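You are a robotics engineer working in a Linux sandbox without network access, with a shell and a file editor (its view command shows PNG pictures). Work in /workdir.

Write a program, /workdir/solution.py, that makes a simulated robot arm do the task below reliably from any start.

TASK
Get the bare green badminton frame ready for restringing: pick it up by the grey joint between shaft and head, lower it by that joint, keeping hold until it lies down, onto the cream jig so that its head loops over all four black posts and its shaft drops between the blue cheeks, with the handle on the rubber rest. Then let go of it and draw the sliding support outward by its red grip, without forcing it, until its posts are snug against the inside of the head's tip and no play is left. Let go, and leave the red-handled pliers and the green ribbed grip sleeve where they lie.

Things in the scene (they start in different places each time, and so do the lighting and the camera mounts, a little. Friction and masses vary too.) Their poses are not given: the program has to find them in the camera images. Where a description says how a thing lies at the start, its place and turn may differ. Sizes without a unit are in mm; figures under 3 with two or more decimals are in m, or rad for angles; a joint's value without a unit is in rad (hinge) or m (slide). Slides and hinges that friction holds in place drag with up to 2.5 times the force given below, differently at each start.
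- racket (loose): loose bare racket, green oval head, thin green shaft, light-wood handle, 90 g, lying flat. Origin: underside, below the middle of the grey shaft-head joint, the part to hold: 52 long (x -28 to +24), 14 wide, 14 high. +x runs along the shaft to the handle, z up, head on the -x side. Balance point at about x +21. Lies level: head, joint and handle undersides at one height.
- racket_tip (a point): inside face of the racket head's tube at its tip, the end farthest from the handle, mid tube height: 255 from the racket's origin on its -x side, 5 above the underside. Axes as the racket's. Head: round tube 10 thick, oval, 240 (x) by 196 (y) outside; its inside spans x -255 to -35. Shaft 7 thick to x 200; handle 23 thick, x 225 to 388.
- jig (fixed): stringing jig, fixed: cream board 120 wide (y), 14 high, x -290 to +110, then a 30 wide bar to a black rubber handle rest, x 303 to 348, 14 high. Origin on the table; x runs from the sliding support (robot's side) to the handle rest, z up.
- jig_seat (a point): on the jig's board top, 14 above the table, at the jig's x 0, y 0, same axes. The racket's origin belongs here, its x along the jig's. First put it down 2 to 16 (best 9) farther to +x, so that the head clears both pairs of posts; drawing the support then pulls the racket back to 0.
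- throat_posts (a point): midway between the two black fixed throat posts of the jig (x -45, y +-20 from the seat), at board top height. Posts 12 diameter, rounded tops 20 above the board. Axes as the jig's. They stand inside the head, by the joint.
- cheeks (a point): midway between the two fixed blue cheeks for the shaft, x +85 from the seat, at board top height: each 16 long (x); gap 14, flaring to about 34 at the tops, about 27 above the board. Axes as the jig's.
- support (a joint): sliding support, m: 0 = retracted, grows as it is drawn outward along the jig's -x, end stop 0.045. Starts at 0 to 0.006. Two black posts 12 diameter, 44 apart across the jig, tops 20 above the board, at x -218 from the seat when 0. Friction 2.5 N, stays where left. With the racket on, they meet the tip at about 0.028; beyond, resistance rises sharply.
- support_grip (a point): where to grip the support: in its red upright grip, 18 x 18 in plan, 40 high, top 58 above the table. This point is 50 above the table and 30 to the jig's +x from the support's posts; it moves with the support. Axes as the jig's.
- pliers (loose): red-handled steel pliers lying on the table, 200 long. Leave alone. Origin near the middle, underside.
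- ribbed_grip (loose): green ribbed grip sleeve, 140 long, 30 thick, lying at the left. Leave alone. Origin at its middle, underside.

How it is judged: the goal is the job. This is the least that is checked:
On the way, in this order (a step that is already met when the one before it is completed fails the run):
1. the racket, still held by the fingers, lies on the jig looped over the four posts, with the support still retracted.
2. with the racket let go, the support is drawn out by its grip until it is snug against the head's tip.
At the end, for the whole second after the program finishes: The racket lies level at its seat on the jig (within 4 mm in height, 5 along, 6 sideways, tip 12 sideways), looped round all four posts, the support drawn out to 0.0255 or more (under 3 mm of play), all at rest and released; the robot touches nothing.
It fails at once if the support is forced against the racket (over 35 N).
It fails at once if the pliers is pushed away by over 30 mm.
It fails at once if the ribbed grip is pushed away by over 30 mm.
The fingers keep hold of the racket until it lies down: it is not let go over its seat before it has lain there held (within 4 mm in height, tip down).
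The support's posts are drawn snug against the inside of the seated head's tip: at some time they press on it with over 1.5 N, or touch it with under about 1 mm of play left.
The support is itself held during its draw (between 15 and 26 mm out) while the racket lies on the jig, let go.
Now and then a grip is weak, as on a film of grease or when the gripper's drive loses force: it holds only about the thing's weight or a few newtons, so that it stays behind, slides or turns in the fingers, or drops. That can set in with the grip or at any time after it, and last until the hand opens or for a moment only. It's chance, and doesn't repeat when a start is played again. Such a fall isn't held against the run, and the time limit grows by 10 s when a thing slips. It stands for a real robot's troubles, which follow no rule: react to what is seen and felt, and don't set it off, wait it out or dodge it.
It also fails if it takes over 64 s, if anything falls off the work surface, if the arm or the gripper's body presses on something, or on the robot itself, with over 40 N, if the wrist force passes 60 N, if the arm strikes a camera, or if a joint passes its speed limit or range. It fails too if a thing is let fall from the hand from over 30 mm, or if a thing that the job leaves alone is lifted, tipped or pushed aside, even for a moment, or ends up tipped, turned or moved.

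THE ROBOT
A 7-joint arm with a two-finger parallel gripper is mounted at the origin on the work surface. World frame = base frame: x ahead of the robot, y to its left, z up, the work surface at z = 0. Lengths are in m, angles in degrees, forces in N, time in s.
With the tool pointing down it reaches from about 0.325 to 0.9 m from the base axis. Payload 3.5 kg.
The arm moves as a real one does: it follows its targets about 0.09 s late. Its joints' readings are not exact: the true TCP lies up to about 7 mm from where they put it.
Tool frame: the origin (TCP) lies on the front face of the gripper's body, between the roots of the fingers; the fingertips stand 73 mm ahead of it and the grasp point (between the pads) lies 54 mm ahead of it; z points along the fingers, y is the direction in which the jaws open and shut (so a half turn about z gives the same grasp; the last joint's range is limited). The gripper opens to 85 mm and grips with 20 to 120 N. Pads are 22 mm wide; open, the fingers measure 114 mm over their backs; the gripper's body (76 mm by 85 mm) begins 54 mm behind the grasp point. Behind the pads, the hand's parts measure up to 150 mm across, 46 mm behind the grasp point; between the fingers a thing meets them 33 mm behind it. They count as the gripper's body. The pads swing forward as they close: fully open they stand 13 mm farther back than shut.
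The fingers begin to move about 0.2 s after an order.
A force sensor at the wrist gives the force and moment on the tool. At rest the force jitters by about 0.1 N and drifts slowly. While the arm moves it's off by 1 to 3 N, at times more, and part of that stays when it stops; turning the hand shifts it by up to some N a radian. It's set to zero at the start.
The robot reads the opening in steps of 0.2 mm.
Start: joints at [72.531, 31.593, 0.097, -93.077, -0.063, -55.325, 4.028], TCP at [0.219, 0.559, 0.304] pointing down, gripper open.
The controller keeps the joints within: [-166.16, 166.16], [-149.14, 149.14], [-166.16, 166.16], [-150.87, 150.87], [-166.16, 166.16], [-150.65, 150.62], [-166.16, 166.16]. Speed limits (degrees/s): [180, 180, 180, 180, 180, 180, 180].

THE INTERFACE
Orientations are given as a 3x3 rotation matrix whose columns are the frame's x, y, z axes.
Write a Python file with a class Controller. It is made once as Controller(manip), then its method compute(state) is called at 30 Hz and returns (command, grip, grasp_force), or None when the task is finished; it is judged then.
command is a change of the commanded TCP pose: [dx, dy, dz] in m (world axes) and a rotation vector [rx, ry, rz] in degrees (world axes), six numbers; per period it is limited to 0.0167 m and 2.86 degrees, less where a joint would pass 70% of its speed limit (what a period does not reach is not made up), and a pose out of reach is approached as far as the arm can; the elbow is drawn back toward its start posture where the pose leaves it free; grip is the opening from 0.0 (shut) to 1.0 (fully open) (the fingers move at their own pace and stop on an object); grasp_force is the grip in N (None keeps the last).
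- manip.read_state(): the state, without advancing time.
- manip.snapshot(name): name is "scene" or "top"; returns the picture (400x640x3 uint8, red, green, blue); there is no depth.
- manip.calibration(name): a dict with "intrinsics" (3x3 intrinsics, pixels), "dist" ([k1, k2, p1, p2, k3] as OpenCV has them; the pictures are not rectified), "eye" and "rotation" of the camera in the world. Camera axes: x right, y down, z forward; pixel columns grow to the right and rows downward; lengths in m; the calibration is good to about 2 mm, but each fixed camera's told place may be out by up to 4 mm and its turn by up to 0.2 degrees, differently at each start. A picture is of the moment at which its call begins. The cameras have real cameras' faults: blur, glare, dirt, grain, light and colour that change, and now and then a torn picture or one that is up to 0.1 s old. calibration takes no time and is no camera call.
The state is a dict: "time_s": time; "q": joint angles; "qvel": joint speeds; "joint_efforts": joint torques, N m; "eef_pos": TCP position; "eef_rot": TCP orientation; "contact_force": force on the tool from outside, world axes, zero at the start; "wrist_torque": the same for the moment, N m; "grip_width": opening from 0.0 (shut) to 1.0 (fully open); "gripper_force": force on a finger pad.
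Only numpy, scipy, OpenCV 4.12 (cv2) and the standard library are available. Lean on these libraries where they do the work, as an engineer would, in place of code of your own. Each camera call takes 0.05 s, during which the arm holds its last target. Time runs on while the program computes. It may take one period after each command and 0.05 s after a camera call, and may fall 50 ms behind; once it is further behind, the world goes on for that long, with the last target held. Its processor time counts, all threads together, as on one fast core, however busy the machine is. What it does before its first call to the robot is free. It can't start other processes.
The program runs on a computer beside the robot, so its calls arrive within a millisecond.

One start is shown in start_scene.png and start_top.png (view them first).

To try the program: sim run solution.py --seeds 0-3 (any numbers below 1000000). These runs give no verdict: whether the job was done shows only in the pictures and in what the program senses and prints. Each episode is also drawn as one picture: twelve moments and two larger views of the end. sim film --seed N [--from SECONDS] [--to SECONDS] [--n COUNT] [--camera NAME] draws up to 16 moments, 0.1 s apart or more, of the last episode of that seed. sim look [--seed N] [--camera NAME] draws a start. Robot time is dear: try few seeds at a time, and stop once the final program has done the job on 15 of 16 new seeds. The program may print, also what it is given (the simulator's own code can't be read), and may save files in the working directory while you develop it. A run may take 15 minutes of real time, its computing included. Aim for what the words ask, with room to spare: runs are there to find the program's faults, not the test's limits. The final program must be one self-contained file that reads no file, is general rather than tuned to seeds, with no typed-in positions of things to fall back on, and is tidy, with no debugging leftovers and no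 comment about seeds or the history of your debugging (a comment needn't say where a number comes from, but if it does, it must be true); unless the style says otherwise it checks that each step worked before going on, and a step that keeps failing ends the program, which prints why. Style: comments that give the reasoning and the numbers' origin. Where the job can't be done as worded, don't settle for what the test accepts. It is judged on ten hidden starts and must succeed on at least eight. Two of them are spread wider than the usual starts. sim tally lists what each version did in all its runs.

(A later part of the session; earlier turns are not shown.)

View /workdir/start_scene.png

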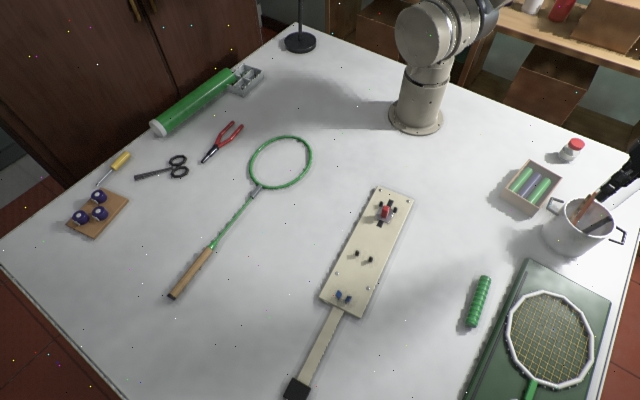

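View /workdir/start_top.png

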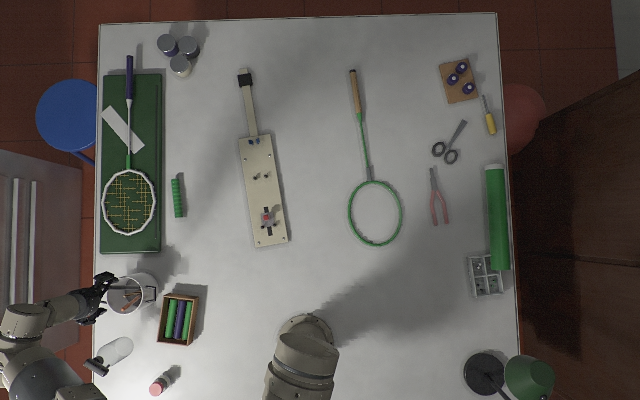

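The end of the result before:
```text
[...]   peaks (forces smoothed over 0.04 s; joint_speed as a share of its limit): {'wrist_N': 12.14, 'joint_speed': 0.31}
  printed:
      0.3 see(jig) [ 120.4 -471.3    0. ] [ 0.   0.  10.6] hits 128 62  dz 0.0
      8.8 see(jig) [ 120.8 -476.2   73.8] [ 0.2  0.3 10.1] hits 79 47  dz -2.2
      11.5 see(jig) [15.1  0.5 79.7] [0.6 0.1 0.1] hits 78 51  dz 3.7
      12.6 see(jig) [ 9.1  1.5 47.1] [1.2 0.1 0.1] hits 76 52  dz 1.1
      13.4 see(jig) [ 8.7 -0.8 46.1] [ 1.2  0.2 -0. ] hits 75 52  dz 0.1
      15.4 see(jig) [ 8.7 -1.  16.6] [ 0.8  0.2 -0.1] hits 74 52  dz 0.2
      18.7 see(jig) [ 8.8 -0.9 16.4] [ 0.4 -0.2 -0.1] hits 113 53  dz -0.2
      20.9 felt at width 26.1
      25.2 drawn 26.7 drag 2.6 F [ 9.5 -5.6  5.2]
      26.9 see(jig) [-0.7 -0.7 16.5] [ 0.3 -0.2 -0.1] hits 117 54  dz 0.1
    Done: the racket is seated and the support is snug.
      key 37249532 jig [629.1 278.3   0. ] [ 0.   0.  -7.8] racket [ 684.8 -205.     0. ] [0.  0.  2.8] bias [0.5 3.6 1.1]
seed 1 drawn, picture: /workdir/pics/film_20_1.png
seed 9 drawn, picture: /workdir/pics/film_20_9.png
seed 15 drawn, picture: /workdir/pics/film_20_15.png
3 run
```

```bash
cd /workdir; cat > lg.py <<'E'
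import sys,pickle,numpy as np
np.set_printoptions(precision=1,suppress=True,linewidth=200)
d=pickle.load(open('data/r_%s.pkl'%sys.argv[1],'rb')); p,R=d['jig']
k=int(sys.argv[4]) if len(sys.argv)>4 else 1
for tag,st,c,g in d['log'][::k]:
  if float(sys.argv[2])<=st['time_s']<=float(sys.argv[3]):
    print(tag[-22:],'%.2f'%st['time_s'],(st['eef_pos']-p)@R*1e3,(c-st['eef_pos'])@R*1e3,st['contact_force']@R,'side %.2f'%(-st['wrist_torque']@st['eef_rot'][:,0]/.21),'%.1f %.1f %.2f'%(g*1e3,st['grip_width']*85,st['gripper_force']))
E
python3 lg.py 37527389 19.6 21.2; python3 lg.py 37527389 5.3 7.6;  python3 lg.py 36632373 6.3 7.4; python3 lg.py 37249532 6.3 7.3
```

View /workdir/pics/film_20_9.png

```text
tighten/grasp 19.60 [-190.     4.   115.3] [-1.   0.6 -0.2] [ 0.   0.3 -0.3] side -0.06 40.0 47.1 0.00
tighten/grasp 19.63 [-190.     4.   115.3] [-1.   0.6 -0.2] [-0.2  0.4 -0.3] side -0.03 39.0 46.2 0.00
tighten/grasp 19.67 [-190.     4.   115.3] [-1.   0.6 -0.2] [-0.   0.3 -0.2] side -0.03 38.0 45.1 0.00
tighten/grasp 19.70 [-190.     4.   115.3] [-1.   0.6 -0.2] [ 0.1  0.3 -0.3] side -0.01 37.0 44.1 0.00
tighten/grasp 19.73 [-190.1    4.   115.3] [-0.9  0.6 -0.2] [-0.2  0.4 -0.2] side 0.03 36.0 43.2 0.00
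tighten/grasp 19.77 [-190.1    4.   115.3] [-0.9  0.6 -0.2] [ 0.1  0.2 -0.3] side -0.01 35.0 42.0 0.00
tighten/grasp 19.80 [-190.1    4.   115.3] [-0.9  0.6 -0.2] [-0.   0.4  0.1] side 0.04 34.0 41.1 0.00
tighten/grasp 19.83 [-190.1    4.   115.3] [-0.9  0.6 -0.2] [-0.1  0.3 -0.2] side -0.01 33.0 40.1 0.00
tighten/grasp 19.87 [-190.1    4.   115.3] [-0.9  0.6 -0.2] [-0.1  0.3  0. ] side -0.02 32.0 39.2 0.00
tighten/grasp 19.90 [-190.1    4.   115.3] [-0.9  0.6 -0.2] [ 0.1  0.2 -0.4] side 0.02 31.0 38.1 0.00
tighten/grasp 19.93 [-190.1    4.   115.3] [-0.9  0.6 -0.2] [ 0.3  0.3 -0.3] side -0.02 30.0 37.1 0.00
tighten/grasp 19.97 [-190.1    4.   115.3] [-0.9  0.6 -0.2] [-0.   0.4 -0.3] side -0.01 29.0 36.1 0.00
tighten/grasp 20.00 [-190.1    4.   115.3] [-0.9  0.6 -0.2] [-0.   0.4 -0.2] side -0.00 28.0 35.0 0.00
tighten/grasp 20.03 [-190.1    4.   115.3] [-0.9  0.6 -0.2] [ 0.   0.3 -0.2] side -0.01 27.0 34.1 0.00
tighten/grasp 20.07 [-190.1    4.   115.3] [-0.9  0.6 -0.2] [-0.   0.3 -0.3] side -0.01 26.0 33.1 0.00
tighten/grasp 20.10 [-190.1    4.   115.3] [-0.9  0.6 -0.2] [-0.2  0.3 -0.3] side 0.05 25.0 32.2 0.00
tighten/grasp 20.13 [-190.1    4.   115.3] [-0.9  0.6 -0.2] [-0.1  0.3 -0.4] side -0.03 24.0 31.1 0.00
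tighten/grasp 20.17 [-190.1    4.   115.3] [-0.9  0.6 -0.2] [-0.   0.2 -0.3] side 0.04 23.0 30.1 0.00
tighten/grasp 20.20 [-190.1    4.   115.3] [-0.9  0.6 -0.2] [ 0.1  0.3 -0.1] side -0.03 22.0 29.1 0.00
tighten/grasp 20.23 [-190.1    4.   115.3] [-0.9  0.6 -0.2] [ 0.1  0.3 -0.2] side -0.06 21.0 28.0 0.00
tighten/grasp 20.27 [-190.1    4.   115.3] [-0.9  0.6 -0.2] [ 0.   0.3 -0.3] side -0.03 20.0 27.1 0.00
tighten/grasp 20.30 [-190.1    4.   115.3] [-0.9  0.6 -0.2] [-0.1  0.4 -0.4] side -0.08 19.0 26.1 0.00
tighten/grasp 20.33 [-190.1    4.   115.3] [-0.9  0.6 -0.2] [ 0.2  0.5 -0.4] side 0.01 18.0 25.2 0.00
tighten/grasp 20.37 [-190.1    4.   115.3] [-0.9  0.6 -0.2] [-0.1  0.2 -0.1] side -0.06 17.0 24.0 0.00
tighten/grasp 20.40 [-190.1    4.   115.3] [-0.9  0.6 -0.2] [-0.2  0.4 -0.1] side -0.05 16.0 23.1 0.00
tighten/grasp 20.43 [-190.4    3.9  115.2] [-0.6  0.6 -0.2] [-0.7  1.   0.5] side -0.81 15.0 22.1 0.39
tighten/grasp/move 20.47 [-190.8    3.9  115.2] [-0.3  0.6 -0.1] [-1.5  0.7  1.5] side -1.68 21.2 21.2 0.73
tighten/grasp/move 20.50 [-191.1    3.9  115.2] [-0.3  0.7 -0.1] [-2.9  1.   2.6] side -2.73 21.2 20.1 1.32
tighten/grasp/move 20.53 [-191.5    3.9  115.1] [-0.3  0.7 -0.1] [-4.1  1.3  2.9] side -3.62 21.2 19.1 1.71
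tighten/grasp/move 20.57 [-191.9    3.9  115.1] [-0.3  0.7 -0. ] [-5.2  2.2  4.4] side -4.83 21.2 18.2 2.34
tighten/grasp/move 20.60 [-192.     3.9  115.2] [-0.5  0.7 -0.1] [-5.3  1.9  4.3] side -5.60 21.2 17.5 20.31
tighten/grasp/move 20.63 [-192.1    3.9  115.3] [-0.5  0.7 -0.2] [-3.3  1.8  3.6] side -3.69 21.2 17.2 30.89
tighten/grasp/wait 20.67 [-192.1    3.9  115.3] [-0.5  0.7 -0.2] [-2.4  0.9  3.7] side -3.19 0.0 17.2 30.85
tighten/grasp/wait 20.70 [-191.9    3.9  115.2] [-0.7  0.7 -0.2] [ 0.2  0.3 -0.3] side -0.10 0.0 20.4 0.00
tighten/grasp/wait 20.73 [-191.3    4.   115.3] [-1.3  0.6 -0.3] [ 0.6  0.4 -0.4] side 0.21 0.0 21.0 0.00
tighten/grasp/wait 20.77 [-191.2    3.9  115.4] [-1.4  0.6 -0.4] [ 0.2 -0.3 -0.2] side 0.07 0.0 21.2 0.00
tighten/grasp/wait 20.80 [-191.2    3.9  115.4] [-1.4  0.6 -0.3] [-0.1  0.4 -0.3] side -0.07 0.0 21.2 0.00
tighten/grasp/wait 20.83 [-191.1    4.   115.3] [-1.4  0.6 -0.3] [-0.1  0.4 -0.2] side 0.01 0.0 21.2 0.00
leave_grip/release 20.87 [-191.1    4.   115.3] [-1.5  0.5 -0.3] [ 0.1  0.4 -0.1] side -0.01 54.0 21.2 0.00
leave_grip/release 20.90 [-192.2    4.   115.2] [-0.4  0.6 -0.2] [-7.1  3.2 10.9] side -5.05 54.0 17.7 7.08
leave_grip/release 20.93 [-192.3    4.1  115.5] [-0.3  0.5 -0.4] [-2.6 -1.7 -3.8] side -3.07 54.0 17.2 30.77
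leave_grip/release 20.97 [-192.2    4.   115.4] [-0.4  0.6 -0.3] [-3.   2.4  9.2] side -3.25 54.0 17.2 32.72
leave_grip/release 21.00 [-192.2    4.   115.4] [-0.4  0.6 -0.3] [-3.8  3.1  8.1] side -4.04 54.0 17.2 32.56
leave_grip/release 21.03 [-192.2    4.   115.4] [-0.3  0.5 -0.4] [-3.2  0.6  3.3] side -3.36 54.0 17.2 31.86
leave_grip/release 21.07 [-192.2    4.   115.4] [-0.4  0.6 -0.3] [-3.5  1.8  7.1] side -3.94 54.0 17.2 32.40
leave_grip/release 21.10 [-191.9    4.   115.3] [-0.7  0.6 -0.2] [ 0.6  0.4 -0.5] side 0.23 54.0 20.7 0.00
leave_grip/release 21.13 [-191.3    4.   115.3] [-1.2  0.5 -0.2] [ 0.8  0.8 -0.7] side 0.34 54.0 25.5 0.00
leave_grip/release 21.17 [-191.2    3.9  115.3] [-1.4  0.6 -0.2] [ 0.   0.6 -0.6] side 0.19 54.0 30.4 0.00
leave_grip/release 21.20 [-191.2    4.   115.3] [-1.4  0.6 -0.2] [-0.1  0.5 -0.5] side 0.03 54.0 35.4 0.00
acket/reach_joint/move 5.30 [  29.8 -427.2   70.6] [-1.   0.7  0.5] [-1.2  0.5  4.8] side -1.37 50.0 50.0 2.72
acket/reach_joint/move 5.33 [  29.9 -427.2   70.6] [-1.1  0.7  1.5] [-1.9  0.5  7.6] side -2.83 50.0 50.0 3.79
acket/reach_joint/move 5.37 [  29.9 -427.2   70.6] [-1.1  0.7  2.8] [-1.3 -0.1  3.5] side -1.59 50.0 50.0 1.61
acket/reach_joint/move 5.40 [  29.9 -427.2   70.7] [-1.1  0.7  4.2] [-0.5 -0.7  0.8] side -0.35 50.0 50.0 0.58
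acket/reach_joint/move 5.43 [  29.7 -427.1   70.9] [-0.9  0.6  4.9] [ 0.1 -0.7 -1.1] side 0.05 50.0 50.0 0.00
acket/reach_joint/move 5.47 [  29.3 -426.9   71.5] [-0.5  0.4  4.5] [-0.8 -0.9 -1. ] side -0.12 50.0 50.0 0.00
/reach_joint/move/wait 5.50 [  29.1 -426.8   72.8] [-0.3  0.3  3.3] [-2.1  0.1 -0.6] side -0.10 50.0 50.0 0.00
/reach_joint/move/wait 5.53 [  29.4 -426.9   74.4] [-0.6  0.5  1.6] [-1.1 -0.5  0.9] side -0.06 50.0 50.0 0.00
/reach_joint/move/wait 5.57 [  30.  -427.2   75.9] [-1.2  0.7  0.2] [-0.5 -0.8  0.8] side -0.02 50.0 50.0 0.00
/reach_joint/move/wait 5.60 [  30.4 -427.5   76.8] [-1.6  1.  -0.7] [-0.2 -0.7  0.7] side 0.07 50.0 50.0 0.00
/reach_joint/move/wait 5.63 [  30.4 -427.5   77. ] [-1.6  1.  -0.9] [-0.7 -0.5  0.5] side 0.02 50.0 50.0 0.00
/reach_joint/move/wait 5.67 [  30.2 -427.4   76.8] [-1.4  0.9 -0.8] [-0.7 -0.7  0.2] side -0.04 50.0 50.0 0.00
/reach_joint/move/wait 5.70 [  30.  -427.2   76.5] [-1.2  0.8 -0.5] [-0.6 -1.  -0.4] side -0.05 50.0 50.0 0.00
/reach_joint/move/wait 5.73 [  29.8 -427.1   76.2] [-0.9  0.6 -0.2] [-0.6 -1.3 -0.3] side -0.07 50.0 50.0 0.00
cket/lift_racket/grasp 5.77 [  29.7 -427.    76.1] [-0.8  0.5 -0. ] [-0.3 -0.4  0. ] side -0.06 49.0 50.0 0.00
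cket/lift_racket/grasp 5.80 [  29.7 -427.    76.1] [-0.8  0.5 -0. ] [-0.4 -0.5 -0.2] side -0.07 48.0 50.0 0.00
cket/lift_racket/grasp 5.83 [  29.7 -427.    76. ] [-0.9  0.5  0. ] [-0.5 -0.5 -0.4] side -0.03 47.0 50.0 0.00
cket/lift_racket/grasp 5.87 [  29.6 -427.    76. ] [-0.8  0.5  0.1] [-0.4 -0.5 -0.3] side -0.08 46.0 50.0 0.00
cket/lift_racket/grasp 5.90 [  29.6 -427.    75.9] [-0.8  0.5  0.2] [-0.5 -0.2 -0.6] side -0.01 45.0 50.0 0.00
cket/lift_racket/grasp 5.93 [  29.6 -427.    75.9] [-0.7  0.5  0.2] [-0.9 -0.7 -0.3] side -0.06 44.0 50.0 0.00
cket/lift_racket/grasp 5.97 [  29.6 -427.    76. ] [-0.7  0.6  0.1] [-0.7 -0.4 -0.5] side -0.02 43.0 50.0 0.00
cket/lift_racket/grasp 6.00 [  29.6 -427.1   76. ] [-0.7  0.6  0. ] [-0.8 -0.6 -0.2] side -0.07 42.0 49.0 0.00
cket/lift_racket/grasp 6.03 [  29.6 -427.    76.1] [-0.8  0.6 -0. ] [-0.5 -0.5 -0.3] side -0.01 41.0 48.1 0.00
cket/lift_racket/grasp 6.07 [  29.6 -427.    76.1] [-0.8  0.6 -0.1] [-0.4 -0.6 -0.5] side -0.04 40.0 47.1 0.00
cket/lift_racket/grasp 6.10 [  29.6 -427.    76.2] [-0.8  0.6 -0.1] [-0.6 -0.4 -0.3] side 0.01 39.0 46.2 0.00
cket/lift_racket/grasp 6.13 [  29.6 -427.    76.2] [-0.8  0.6 -0.1] [-0.7 -0.4 -0.5] side -0.09 38.0 45.1 0.00
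cket/lift_racket/grasp 6.17 [  29.6 -427.    76.2] [-0.8  0.6 -0.2] [-0.4 -0.5 -0.4] side -0.05 37.0 44.1 0.00
cket/lift_racket/grasp 6.20 [  29.6 -427.    76.2] [-0.7  0.6 -0.2] [-0.7 -0.4 -0.6] side -0.06 36.0 43.2 0.00
cket/lift_racket/grasp 6.23 [  29.5 -427.    76.2] [-0.7  0.5 -0.2] [-0.5 -0.9 -0.3] side -0.02 35.0 42.0 0.00
cket/lift_racket/grasp 6.27 [  29.5 -427.    76.3] [-0.7  0.5 -0.2] [-0.4 -0.6 -0.4] side -0.05 34.0 41.1 0.00
cket/lift_racket/grasp 6.30 [  29.5 -427.    76.3] [-0.7  0.5 -0.2] [-0.5 -0.7 -0.5] side -0.01 33.0 40.1 0.00
cket/lift_racket/grasp 6.33 [  29.6 -427.    76.3] [-0.7  0.6 -0.2] [-0.7 -0.6 -0.5] side -0.08 32.0 39.2 0.00
cket/lift_racket/grasp 6.37 [  29.6 -427.1   76.3] [-0.8  0.6 -0.2] [-0.3 -0.6 -0.6] side -0.02 31.0 38.1 0.00
cket/lift_racket/grasp 6.40 [  29.6 -427.1   76.3] [-0.8  0.6 -0.2] [-0.5 -0.5 -0.6] side 0.03 30.0 37.1 0.00
cket/lift_racket/grasp 6.43 [  29.6 -427.1   76.3] [-0.8  0.6 -0.2] [-0.5 -0.6 -0.4] side 0.01 29.0 36.1 0.00
cket/lift_racket/grasp 6.47 [  29.7 -427.1   76.3] [-0.8  0.6 -0.2] [-0.7 -0.6 -0.5] side -0.06 28.0 35.0 0.00
cket/lift_racket/grasp 6.50 [  29.7 -427.1   76.3] [-0.9  0.6 -0.2] [-0.3 -0.5 -0.3] side -0.05 27.0 34.1 0.00
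cket/lift_racket/grasp 6.53 [  29.7 -427.1   76.3] [-0.9  0.6 -0.2] [-0.4 -0.4 -0.4] side -0.04 26.0 33.1 0.00
cket/lift_racket/grasp 6.57 [  29.7 -427.1   76.3] [-0.9  0.6 -0.2] [-0.7 -0.4 -0.4] side 0.00 25.0 32.2 0.00
cket/lift_racket/grasp 6.60 [  29.7 -427.1   76.3] [-0.9  0.6 -0.2] [-0.6 -0.7 -0.4] side -0.02 24.0 31.1 0.00
cket/lift_racket/grasp 6.63 [  29.7 -427.1   76.3] [-0.9  0.6 -0.2] [-0.6 -0.2 -0.1] side -0.07 23.0 30.1 0.00
cket/lift_racket/grasp 6.67 [  29.7 -427.1   76.3] [-0.9  0.6 -0.2] [-0.7 -0.5 -0.2] side -0.03 22.0 29.1 0.00
cket/lift_racket/grasp 6.70 [  29.7 -427.1   76.3] [-0.9  0.6 -0.2] [-0.4 -0.6 -0.3] side -0.08 21.0 28.0 0.00
cket/lift_racket/grasp 6.73 [  29.7 -427.1   76.3] [-0.9  0.6 -0.2] [-0.6 -0.7 -0.4] side -0.05 20.0 27.1 0.00
cket/lift_racket/grasp 6.77 [  29.7 -427.1   76.3] [-0.9  0.6 -0.2] [-0.5 -0.6 -0.2] side -0.02 19.0 26.1 0.00
cket/lift_racket/grasp 6.80 [  29.7 -427.1   76.3] [-0.9  0.6 -0.2] [-0.6 -0.5 -0.4] side -0.03 18.0 25.2 0.00
cket/lift_racket/grasp 6.83 [  29.7 -427.1   76.3] [-0.9  0.6 -0.2] [-0.5 -0.6 -0.3] side -0.01 17.0 24.0 0.00
cket/lift_racket/grasp 6.87 [  29.7 -427.1   76.3] [-0.9  0.6 -0.2] [-0.5 -0.6 -0.3] side -0.03 16.0 23.1 0.02
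cket/lift_racket/grasp 6.90 [  29.7 -427.    76.3] [-0.9  0.6 -0.2] [-0.2 -0.6 -0.2] side 0.03 15.0 22.1 0.00
cket/lift_racket/grasp 6.93 [  29.7 -427.    76.3] [-0.9  0.5 -0.2] [-0.1 -0.8 -0.2] side -0.02 14.0 21.2 0.00
cket/lift_racket/grasp 6.97 [  29.7 -427.    76.3] [-0.9  0.5 -0.2] [-0.3 -0.7 -0.3] side 0.08 13.0 20.1 0.00
cket/lift_racket/grasp 7.00 [  29.8 -427.    76.3] [-0.9  0.5 -0.2] [-0.8 -0.7 -0.3] side -0.01 12.0 19.1 0.00
cket/lift_racket/grasp 7.03 [  29.8 -427.1   76.3] [-0.9  0.6 -0.2] [-0.5 -0.8 -0.6] side 0.05 11.0 18.2 0.00
cket/lift_racket/grasp 7.07 [  29.8 -427.1   76.3] [-0.9  0.6 -0.2] [-0.3 -0.5 -0.6] side -0.05 10.0 17.0 0.00
cket/lift_racket/grasp 7.10 [  29.7 -427.1   76.3] [-0.9  0.6 -0.2] [-0.3 -0.9 -0.5] side 0.03 9.0 16.1 0.00
cket/lift_racket/grasp 7.13 [  29.7 -427.1   76.3] [-0.9  0.6 -0.2] [-0.3 -0.5 -0.8] side 0.05 0.0 15.1 0.00
cket/lift_racket/grasp 7.17 [  29.7 -427.1   76.3] [-0.9  0.6 -0.2] [-0.5 -0.6 -0.3] side 0.26 0.0 14.2 0.71
cket/lift_racket/grasp 7.20 [  29.9 -427.2   76.4] [-1.   0.7 -0.3] [ 0.2 -1.3 -1.1] side 0.08 0.0 13.4 17.20
lift_racket/grasp/wait 7.23 [  29.8 -427.2   76.4] [-1.   0.7 -0.4] [-0.7 -0.7 -0. ] side -0.25 0.0 12.7 36.78
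lift_racket/grasp/wait 7.27 [  29.9 -427.2   76.5] [-1.1  0.8 -0.5] [-0.2 -0.9 -1. ] side -0.01 0.0 12.3 55.79
lift_racket/grasp/wait 7.30 [  29.9 -427.2   76.5] [-1.1  0.7 -0.5] [-0.7 -0.3  1.5] side -0.40 0.0 12.1 60.12
lift_racket/grasp/wait 7.33 [  29.9 -427.2   76.5] [-1.1  0.7 -0.5] [-0.5 -0.6  0.4] side -0.14 0.0 12.1 60.04
lift_racket/grasp/wait 7.37 [  29.9 -427.2   76.5] [-1.1  0.7 -0.5] [-0.6 -0.8  0.8] side -0.17 0.0 12.1 60.04
lift_racket/grasp/wait 7.40 [  29.9 -427.2   76.5] [-1.1  0.7 -0.5] [-0.5 -0.4  1.1] side -0.15 0.0 12.1 60.05
lift_racket/bring/move 7.43 [  29.9 -427.2   76.5] [-1.1  0.7 -0.4] [-0.5 -0.4  1.6] side -0.23 0.0 12.1 60.06
lift_racket/bring/move 7.47 [  29.9 -427.2   76.5] [-1.1  0.7 -0.3] [-0.5 -0.6  1.6] side -0.20 0.0 12.1 60.08
lift_racket/bring/move 7.50 [  29.9 -427.2   76.5] [-1.1  0.7  0.2] [-0.4 -0.6  1.4] side -0.19 0.0 12.1 60.09
lift_racket/bring/move 7.53 [  29.9 -427.2   76.5] [-1.1  0.7  1.2] [-0.3 -0.5  1.1] side -0.01 0.0 12.1 60.08
lift_racket/bring/move 7.57 [  29.9 -427.2   76.5] [-1.1  0.7  2.9] [-0.1 -0.9 -0. ] side 0.11 0.0 12.1 59.98
lift_racket/bring/move 7.60 [  29.7 -427.1   76.6] [-0.9  0.6  5.5] [-0.7 -0.5 -1.4] side -0.07 0.0 12.1 59.74
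cket/lift_racket/grasp 6.30 [-106.  -381.7   75.3] [-0.8  0.6 -0.2] [-2.4  1.  -0.1] side -0.03 36.0 43.2 0.00
cket/lift_racket/grasp 6.33 [-106.  -381.7   75.3] [-0.8  0.6 -0.2] [-2.7  1.5 -0.1] side -0.03 35.0 42.0 0.00
cket/lift_racket/grasp 6.37 [-106.  -381.7   75.4] [-0.8  0.6 -0.2] [-2.7  1.  -0.2] side -0.03 34.0 41.1 0.00
cket/lift_racket/grasp 6.40 [-106.  -381.7   75.4] [-0.8  0.6 -0.2] [-2.6  1.1  0.1] side -0.01 33.0 40.1 0.00
cket/lift_racket/grasp 6.43 [-105.9 -381.7   75.4] [-0.8  0.6 -0.2] [-2.2  1.5  0.2] side -0.01 32.0 39.2 0.00
cket/lift_racket/grasp 6.47 [-105.9 -381.8   75.4] [-0.8  0.6 -0.2] [-2.5  1.3 -0.2] side -0.06 31.0 38.1 0.00
cket/lift_racket/grasp 6.50 [-105.9 -381.8   75.4] [-0.8  0.6 -0.2] [-2.5  1.1 -0. ] side -0.01 30.0 37.1 0.00
cket/lift_racket/grasp 6.53 [-105.9 -381.8   75.4] [-0.8  0.6 -0.2] [-2.6  1.3 -0.2] side 0.02 29.0 36.1 0.00
cket/lift_racket/grasp 6.57 [-105.9 -381.8   75.4] [-0.9  0.6 -0.2] [-2.4  1.3 -0.1] side 0.03 28.0 35.0 0.00
cket/lift_racket/grasp 6.60 [-105.9 -381.8   75.4] [-0.9  0.7 -0.2] [-2.3  1.3 -0.1] side 0.00 27.0 34.1 0.00
cket/lift_racket/grasp 6.63 [-105.9 -381.8   75.4] [-0.9  0.6 -0.2] [-2.4  1.3 -0.1] side -0.04 26.0 33.1 0.00
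cket/lift_racket/grasp 6.67 [-105.9 -381.8   75.4] [-0.9  0.7 -0.2] [-2.6  1.1  0.3] side -0.02 25.0 32.2 0.00
cket/lift_racket/grasp 6.70 [-105.9 -381.8   75.4] [-0.9  0.7 -0.2] [-2.5  1.1 -0.1] side -0.06 24.0 31.1 0.00
cket/lift_racket/grasp 6.73 [-105.9 -381.8   75.4] [-0.9  0.7 -0.2] [-2.7  1.1  0.1] side 0.00 23.0 30.1 0.00
cket/lift_racket/grasp 6.77 [-105.9 -381.8   75.4] [-0.9  0.7 -0.2] [-2.5  1.1  0.1] side 0.02 22.0 29.1 0.00
cket/lift_racket/grasp 6.80 [-105.9 -381.8   75.4] [-0.9  0.7 -0.2] [-2.5  1.2 -0.3] side -0.03 21.0 28.0 0.00
cket/lift_racket/grasp 6.83 [-105.9 -381.8   75.4] [-0.9  0.7 -0.2] [-2.5  1.1 -0.1] side 0.02 20.0 27.1 0.00
cket/lift_racket/grasp 6.87 [-105.9 -381.8   75.4] [-0.9  0.7 -0.2] [-2.5  1.2 -0.1] side -0.01 19.0 26.1 0.00
cket/lift_racket/grasp 6.90 [-105.9 -381.8   75.4] [-0.9  0.7 -0.2] [-2.6  1.2 -0. ] side -0.06 18.0 25.2 0.00
cket/lift_racket/grasp 6.93 [-105.9 -381.8   75.4] [-0.9  0.6 -0.2] [-2.6  1.5 -0.2] side -0.10 17.0 24.0 0.01
cket/lift_racket/grasp 6.97 [-105.9 -381.7   75.4] [-0.9  0.6 -0.2] [-2.3  1.2  0.4] side 0.01 16.0 23.1 0.00
cket/lift_racket/grasp 7.00 [-105.8 -381.7   75.4] [-0.9  0.6 -0.2] [-2.4  1.3  0.1] side -0.05 15.0 22.1 0.00
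cket/lift_racket/grasp 7.03 [-105.8 -381.7   75.4] [-0.9  0.6 -0.2] [-2.   1.2 -0. ] side -0.06 14.0 21.2 0.00
cket/lift_racket/grasp 7.07 [-105.8 -381.7   75.4] [-0.9  0.6 -0.2] [-2.2  1.2 -0.1] side -0.03 13.0 20.1 0.00
cket/lift_racket/grasp 7.10 [-105.9 -381.7   75.4] [-0.9  0.6 -0.2] [-2.3  1.1  0. ] side -0.01 12.0 19.1 0.00
cket/lift_racket/grasp 7.13 [-105.9 -381.7   75.4] [-0.9  0.6 -0.2] [-2.4  1.3  0.3] side -0.05 11.0 18.2 0.00
cket/lift_racket/grasp 7.17 [-105.9 -381.8   75.4] [-0.9  0.6 -0.2] [-2.4  1.1 -0.1] side -0.07 10.0 17.0 0.00
cket/lift_racket/grasp 7.20 [-105.9 -381.8   75.4] [-0.9  0.6 -0.2] [-2.5  1.  -0. ] side -0.03 9.0 16.1 0.00
cket/lift_racket/grasp 7.23 [-105.9 -381.8   75.4] [-0.9  0.7 -0.2] [-2.3  0.9 -0. ] side -0.09 0.0 15.1 0.00
cket/lift_racket/grasp 7.27 [-105.9 -381.8   75.4] [-0.9  0.7 -0.2] [-2.1  1.   0.1] side 0.04 0.0 14.2 0.60
cket/lift_racket/grasp 7.30 [-105.8 -381.9   75.5] [-1.   0.8 -0.4] [-2.3  0.3 -0.7] side -0.04 0.0 13.4 17.56
lift_racket/grasp/wait 7.33 [-105.8 -381.9   75.5] [-1.   0.8 -0.4] [-2.4  1.2  1.1] side -0.36 0.0 12.9 37.55
lift_racket/grasp/wait 7.37 [-105.7 -382.    75.6] [-1.1  0.8 -0.5] [-2.2  0.5  0.3] side -0.20 0.0 12.3 56.85
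lift_racket/grasp/wait 7.40 [-105.8 -381.9   75.6] [-1.   0.8 -0.5] [-2.   1.1  3.4] side -0.65 0.0 12.1 59.72
cket/lift_racket/grasp 6.31 [ 129.2 -470.2   76.3] [-0.9  0.4 -0.2] [ 0.4 -0.5  0.6] side -0.11 32.0 39.2 0.00
cket/lift_racket/grasp 6.34 [ 129.2 -470.2   76.3] [-1.   0.3 -0.2] [ 0.2 -0.4  0.2] side -0.12 31.0 38.1 0.00
cket/lift_racket/grasp 6.38 [ 129.3 -470.2   76.3] [-1.   0.3 -0.2] [ 0.3 -0.7  0.5] side -0.16 30.0 37.1 0.00
cket/lift_racket/grasp 6.41 [ 129.3 -470.2   76.3] [-1.   0.4 -0.2] [ 0.2 -0.5  0.3] side -0.17 29.0 36.1 0.00
cket/lift_racket/grasp 6.44 [ 129.3 -470.2   76.3] [-1.   0.3 -0.2] [ 0.2 -0.6  0.4] side -0.10 28.0 35.0 0.00
cket/lift_racket/grasp 6.47 [ 129.3 -470.2   76.3] [-1.   0.4 -0.2] [ 0.4 -0.7  0. ] side -0.13 27.0 34.1 0.00
cket/lift_racket/grasp 6.51 [ 129.3 -470.2   76.3] [-1.   0.4 -0.2] [ 0.4 -0.6  0.2] side -0.12 26.0 33.1 0.00
cket/lift_racket/grasp 6.54 [ 129.3 -470.2   76.3] [-1.   0.4 -0.2] [ 0.2 -0.7  0.2] side -0.11 25.0 32.2 0.00
cket/lift_racket/grasp 6.58 [ 129.3 -470.2   76.3] [-1.   0.3 -0.2] [ 0.2 -0.5 -0.1] side -0.13 24.0 31.1 0.00
cket/lift_racket/grasp 6.61 [ 129.3 -470.2   76.3] [-1.   0.4 -0.2] [ 0.2 -0.4  0. ] side -0.16 23.0 30.1 0.00
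cket/lift_racket/grasp 6.64 [ 129.3 -470.2   76.3] [-1.   0.4 -0.2] [ 0.4 -0.5  0. ] side -0.11 22.0 29.1 0.00
cket/lift_racket/grasp 6.67 [ 129.3 -470.2   76.3] [-1.   0.3 -0.2] [ 0.2 -0.4  0.2] side -0.08 21.0 28.0 0.00
cket/lift_racket/grasp 6.71 [ 129.3 -470.2   76.3] [-1.   0.4 -0.2] [ 0.2 -0.6  0.3] side -0.09 20.0 27.1 0.00
cket/lift_racket/grasp 6.74 [ 129.3 -470.2   76.3] [-1.   0.4 -0.2] [ 0.2 -0.6  0.1] side -0.11 19.0 26.1 0.00
cket/lift_racket/grasp 6.78 [ 129.3 -470.2   76.3] [-1.   0.4 -0.2] [ 0.2 -0.5  0. ] side -0.16 18.0 25.2 0.00
cket/lift_racket/grasp 6.81 [ 129.3 -470.2   76.3] [-1.   0.3 -0.2] [ 0.3 -0.5  0.2] side -0.16 17.0 24.0 0.00
cket/lift_racket/grasp 6.84 [ 129.3 -470.2   76.3] [-1.   0.4 -0.2] [ 0.3 -0.5  0.4] side -0.14 16.0 23.1 0.00
cket/lift_racket/grasp 6.88 [ 129.3 -470.2   76.3] [-1.   0.3 -0.2] [ 0.4 -0.3  0.3] side -0.17 15.0 22.1 0.00
cket/lift_racket/grasp 6.91 [ 129.3 -470.2   76.3] [-1.   0.3 -0.2] [ 0.6 -0.2  0.4] side -0.22 14.0 21.2 0.00
cket/lift_racket/grasp 6.94 [ 129.3 -470.1   76.3] [-1.1  0.3 -0.2] [ 0.3 -0.5  0.2] side -0.19 13.0 20.1 0.00
cket/lift_racket/grasp 6.97 [ 129.3 -470.1   76.3] [-1.1  0.2 -0.2] [ 0.4 -0.3  0. ] side -0.16 12.0 19.1 0.00
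cket/lift_racket/grasp 7.01 [ 129.3 -470.1   76.3] [-1.1  0.3 -0.2] [ 0.4 -0.5  0.5] side -0.19 11.0 18.2 0.00
cket/lift_racket/grasp 7.04 [ 129.3 -470.2   76.3] [-1.1  0.3 -0.2] [ 0.4 -0.6  0.4] side -0.21 10.0 17.0 0.00
cket/lift_racket/grasp 7.08 [ 129.3 -470.2   76.3] [-1.   0.3 -0.2] [ 0.6 -0.6  0.5] side -0.23 9.0 16.1 0.00
cket/lift_racket/grasp 7.11 [ 129.3 -470.2   76.3] [-1.1  0.3 -0.2] [ 0.7 -0.5  0.4] side -0.18 0.0 15.1 0.00
cket/lift_racket/grasp 7.14 [ 129.3 -470.2   76.3] [-1.   0.3 -0.2] [ 0.7 -0.3  0.3] side -0.07 0.0 14.2 0.71
cket/lift_racket/grasp 7.17 [ 129.4 -470.3   76.4] [-1.2  0.4 -0.4] [ 1.1 -1.1 -0.3] side -0.12 0.0 13.4 17.20
lift_racket/grasp/wait 7.21 [ 129.4 -470.3   76.5] [-1.1  0.4 -0.4] [ 0.4 -0.8  1.4] side -0.44 0.0 12.7 36.83
lift_racket/grasp/wait 7.24 [ 129.5 -470.3   76.6] [-1.3  0.4 -0.5] [ 1.3 -0.8  0.2] side -0.16 0.0 12.3 55.79
lift_racket/grasp/wait 7.28 [ 129.5 -470.3   76.5] [-1.2  0.4 -0.5] [ 0.6 -0.6  2.5] side -0.63 0.0 12.1 60.14
```

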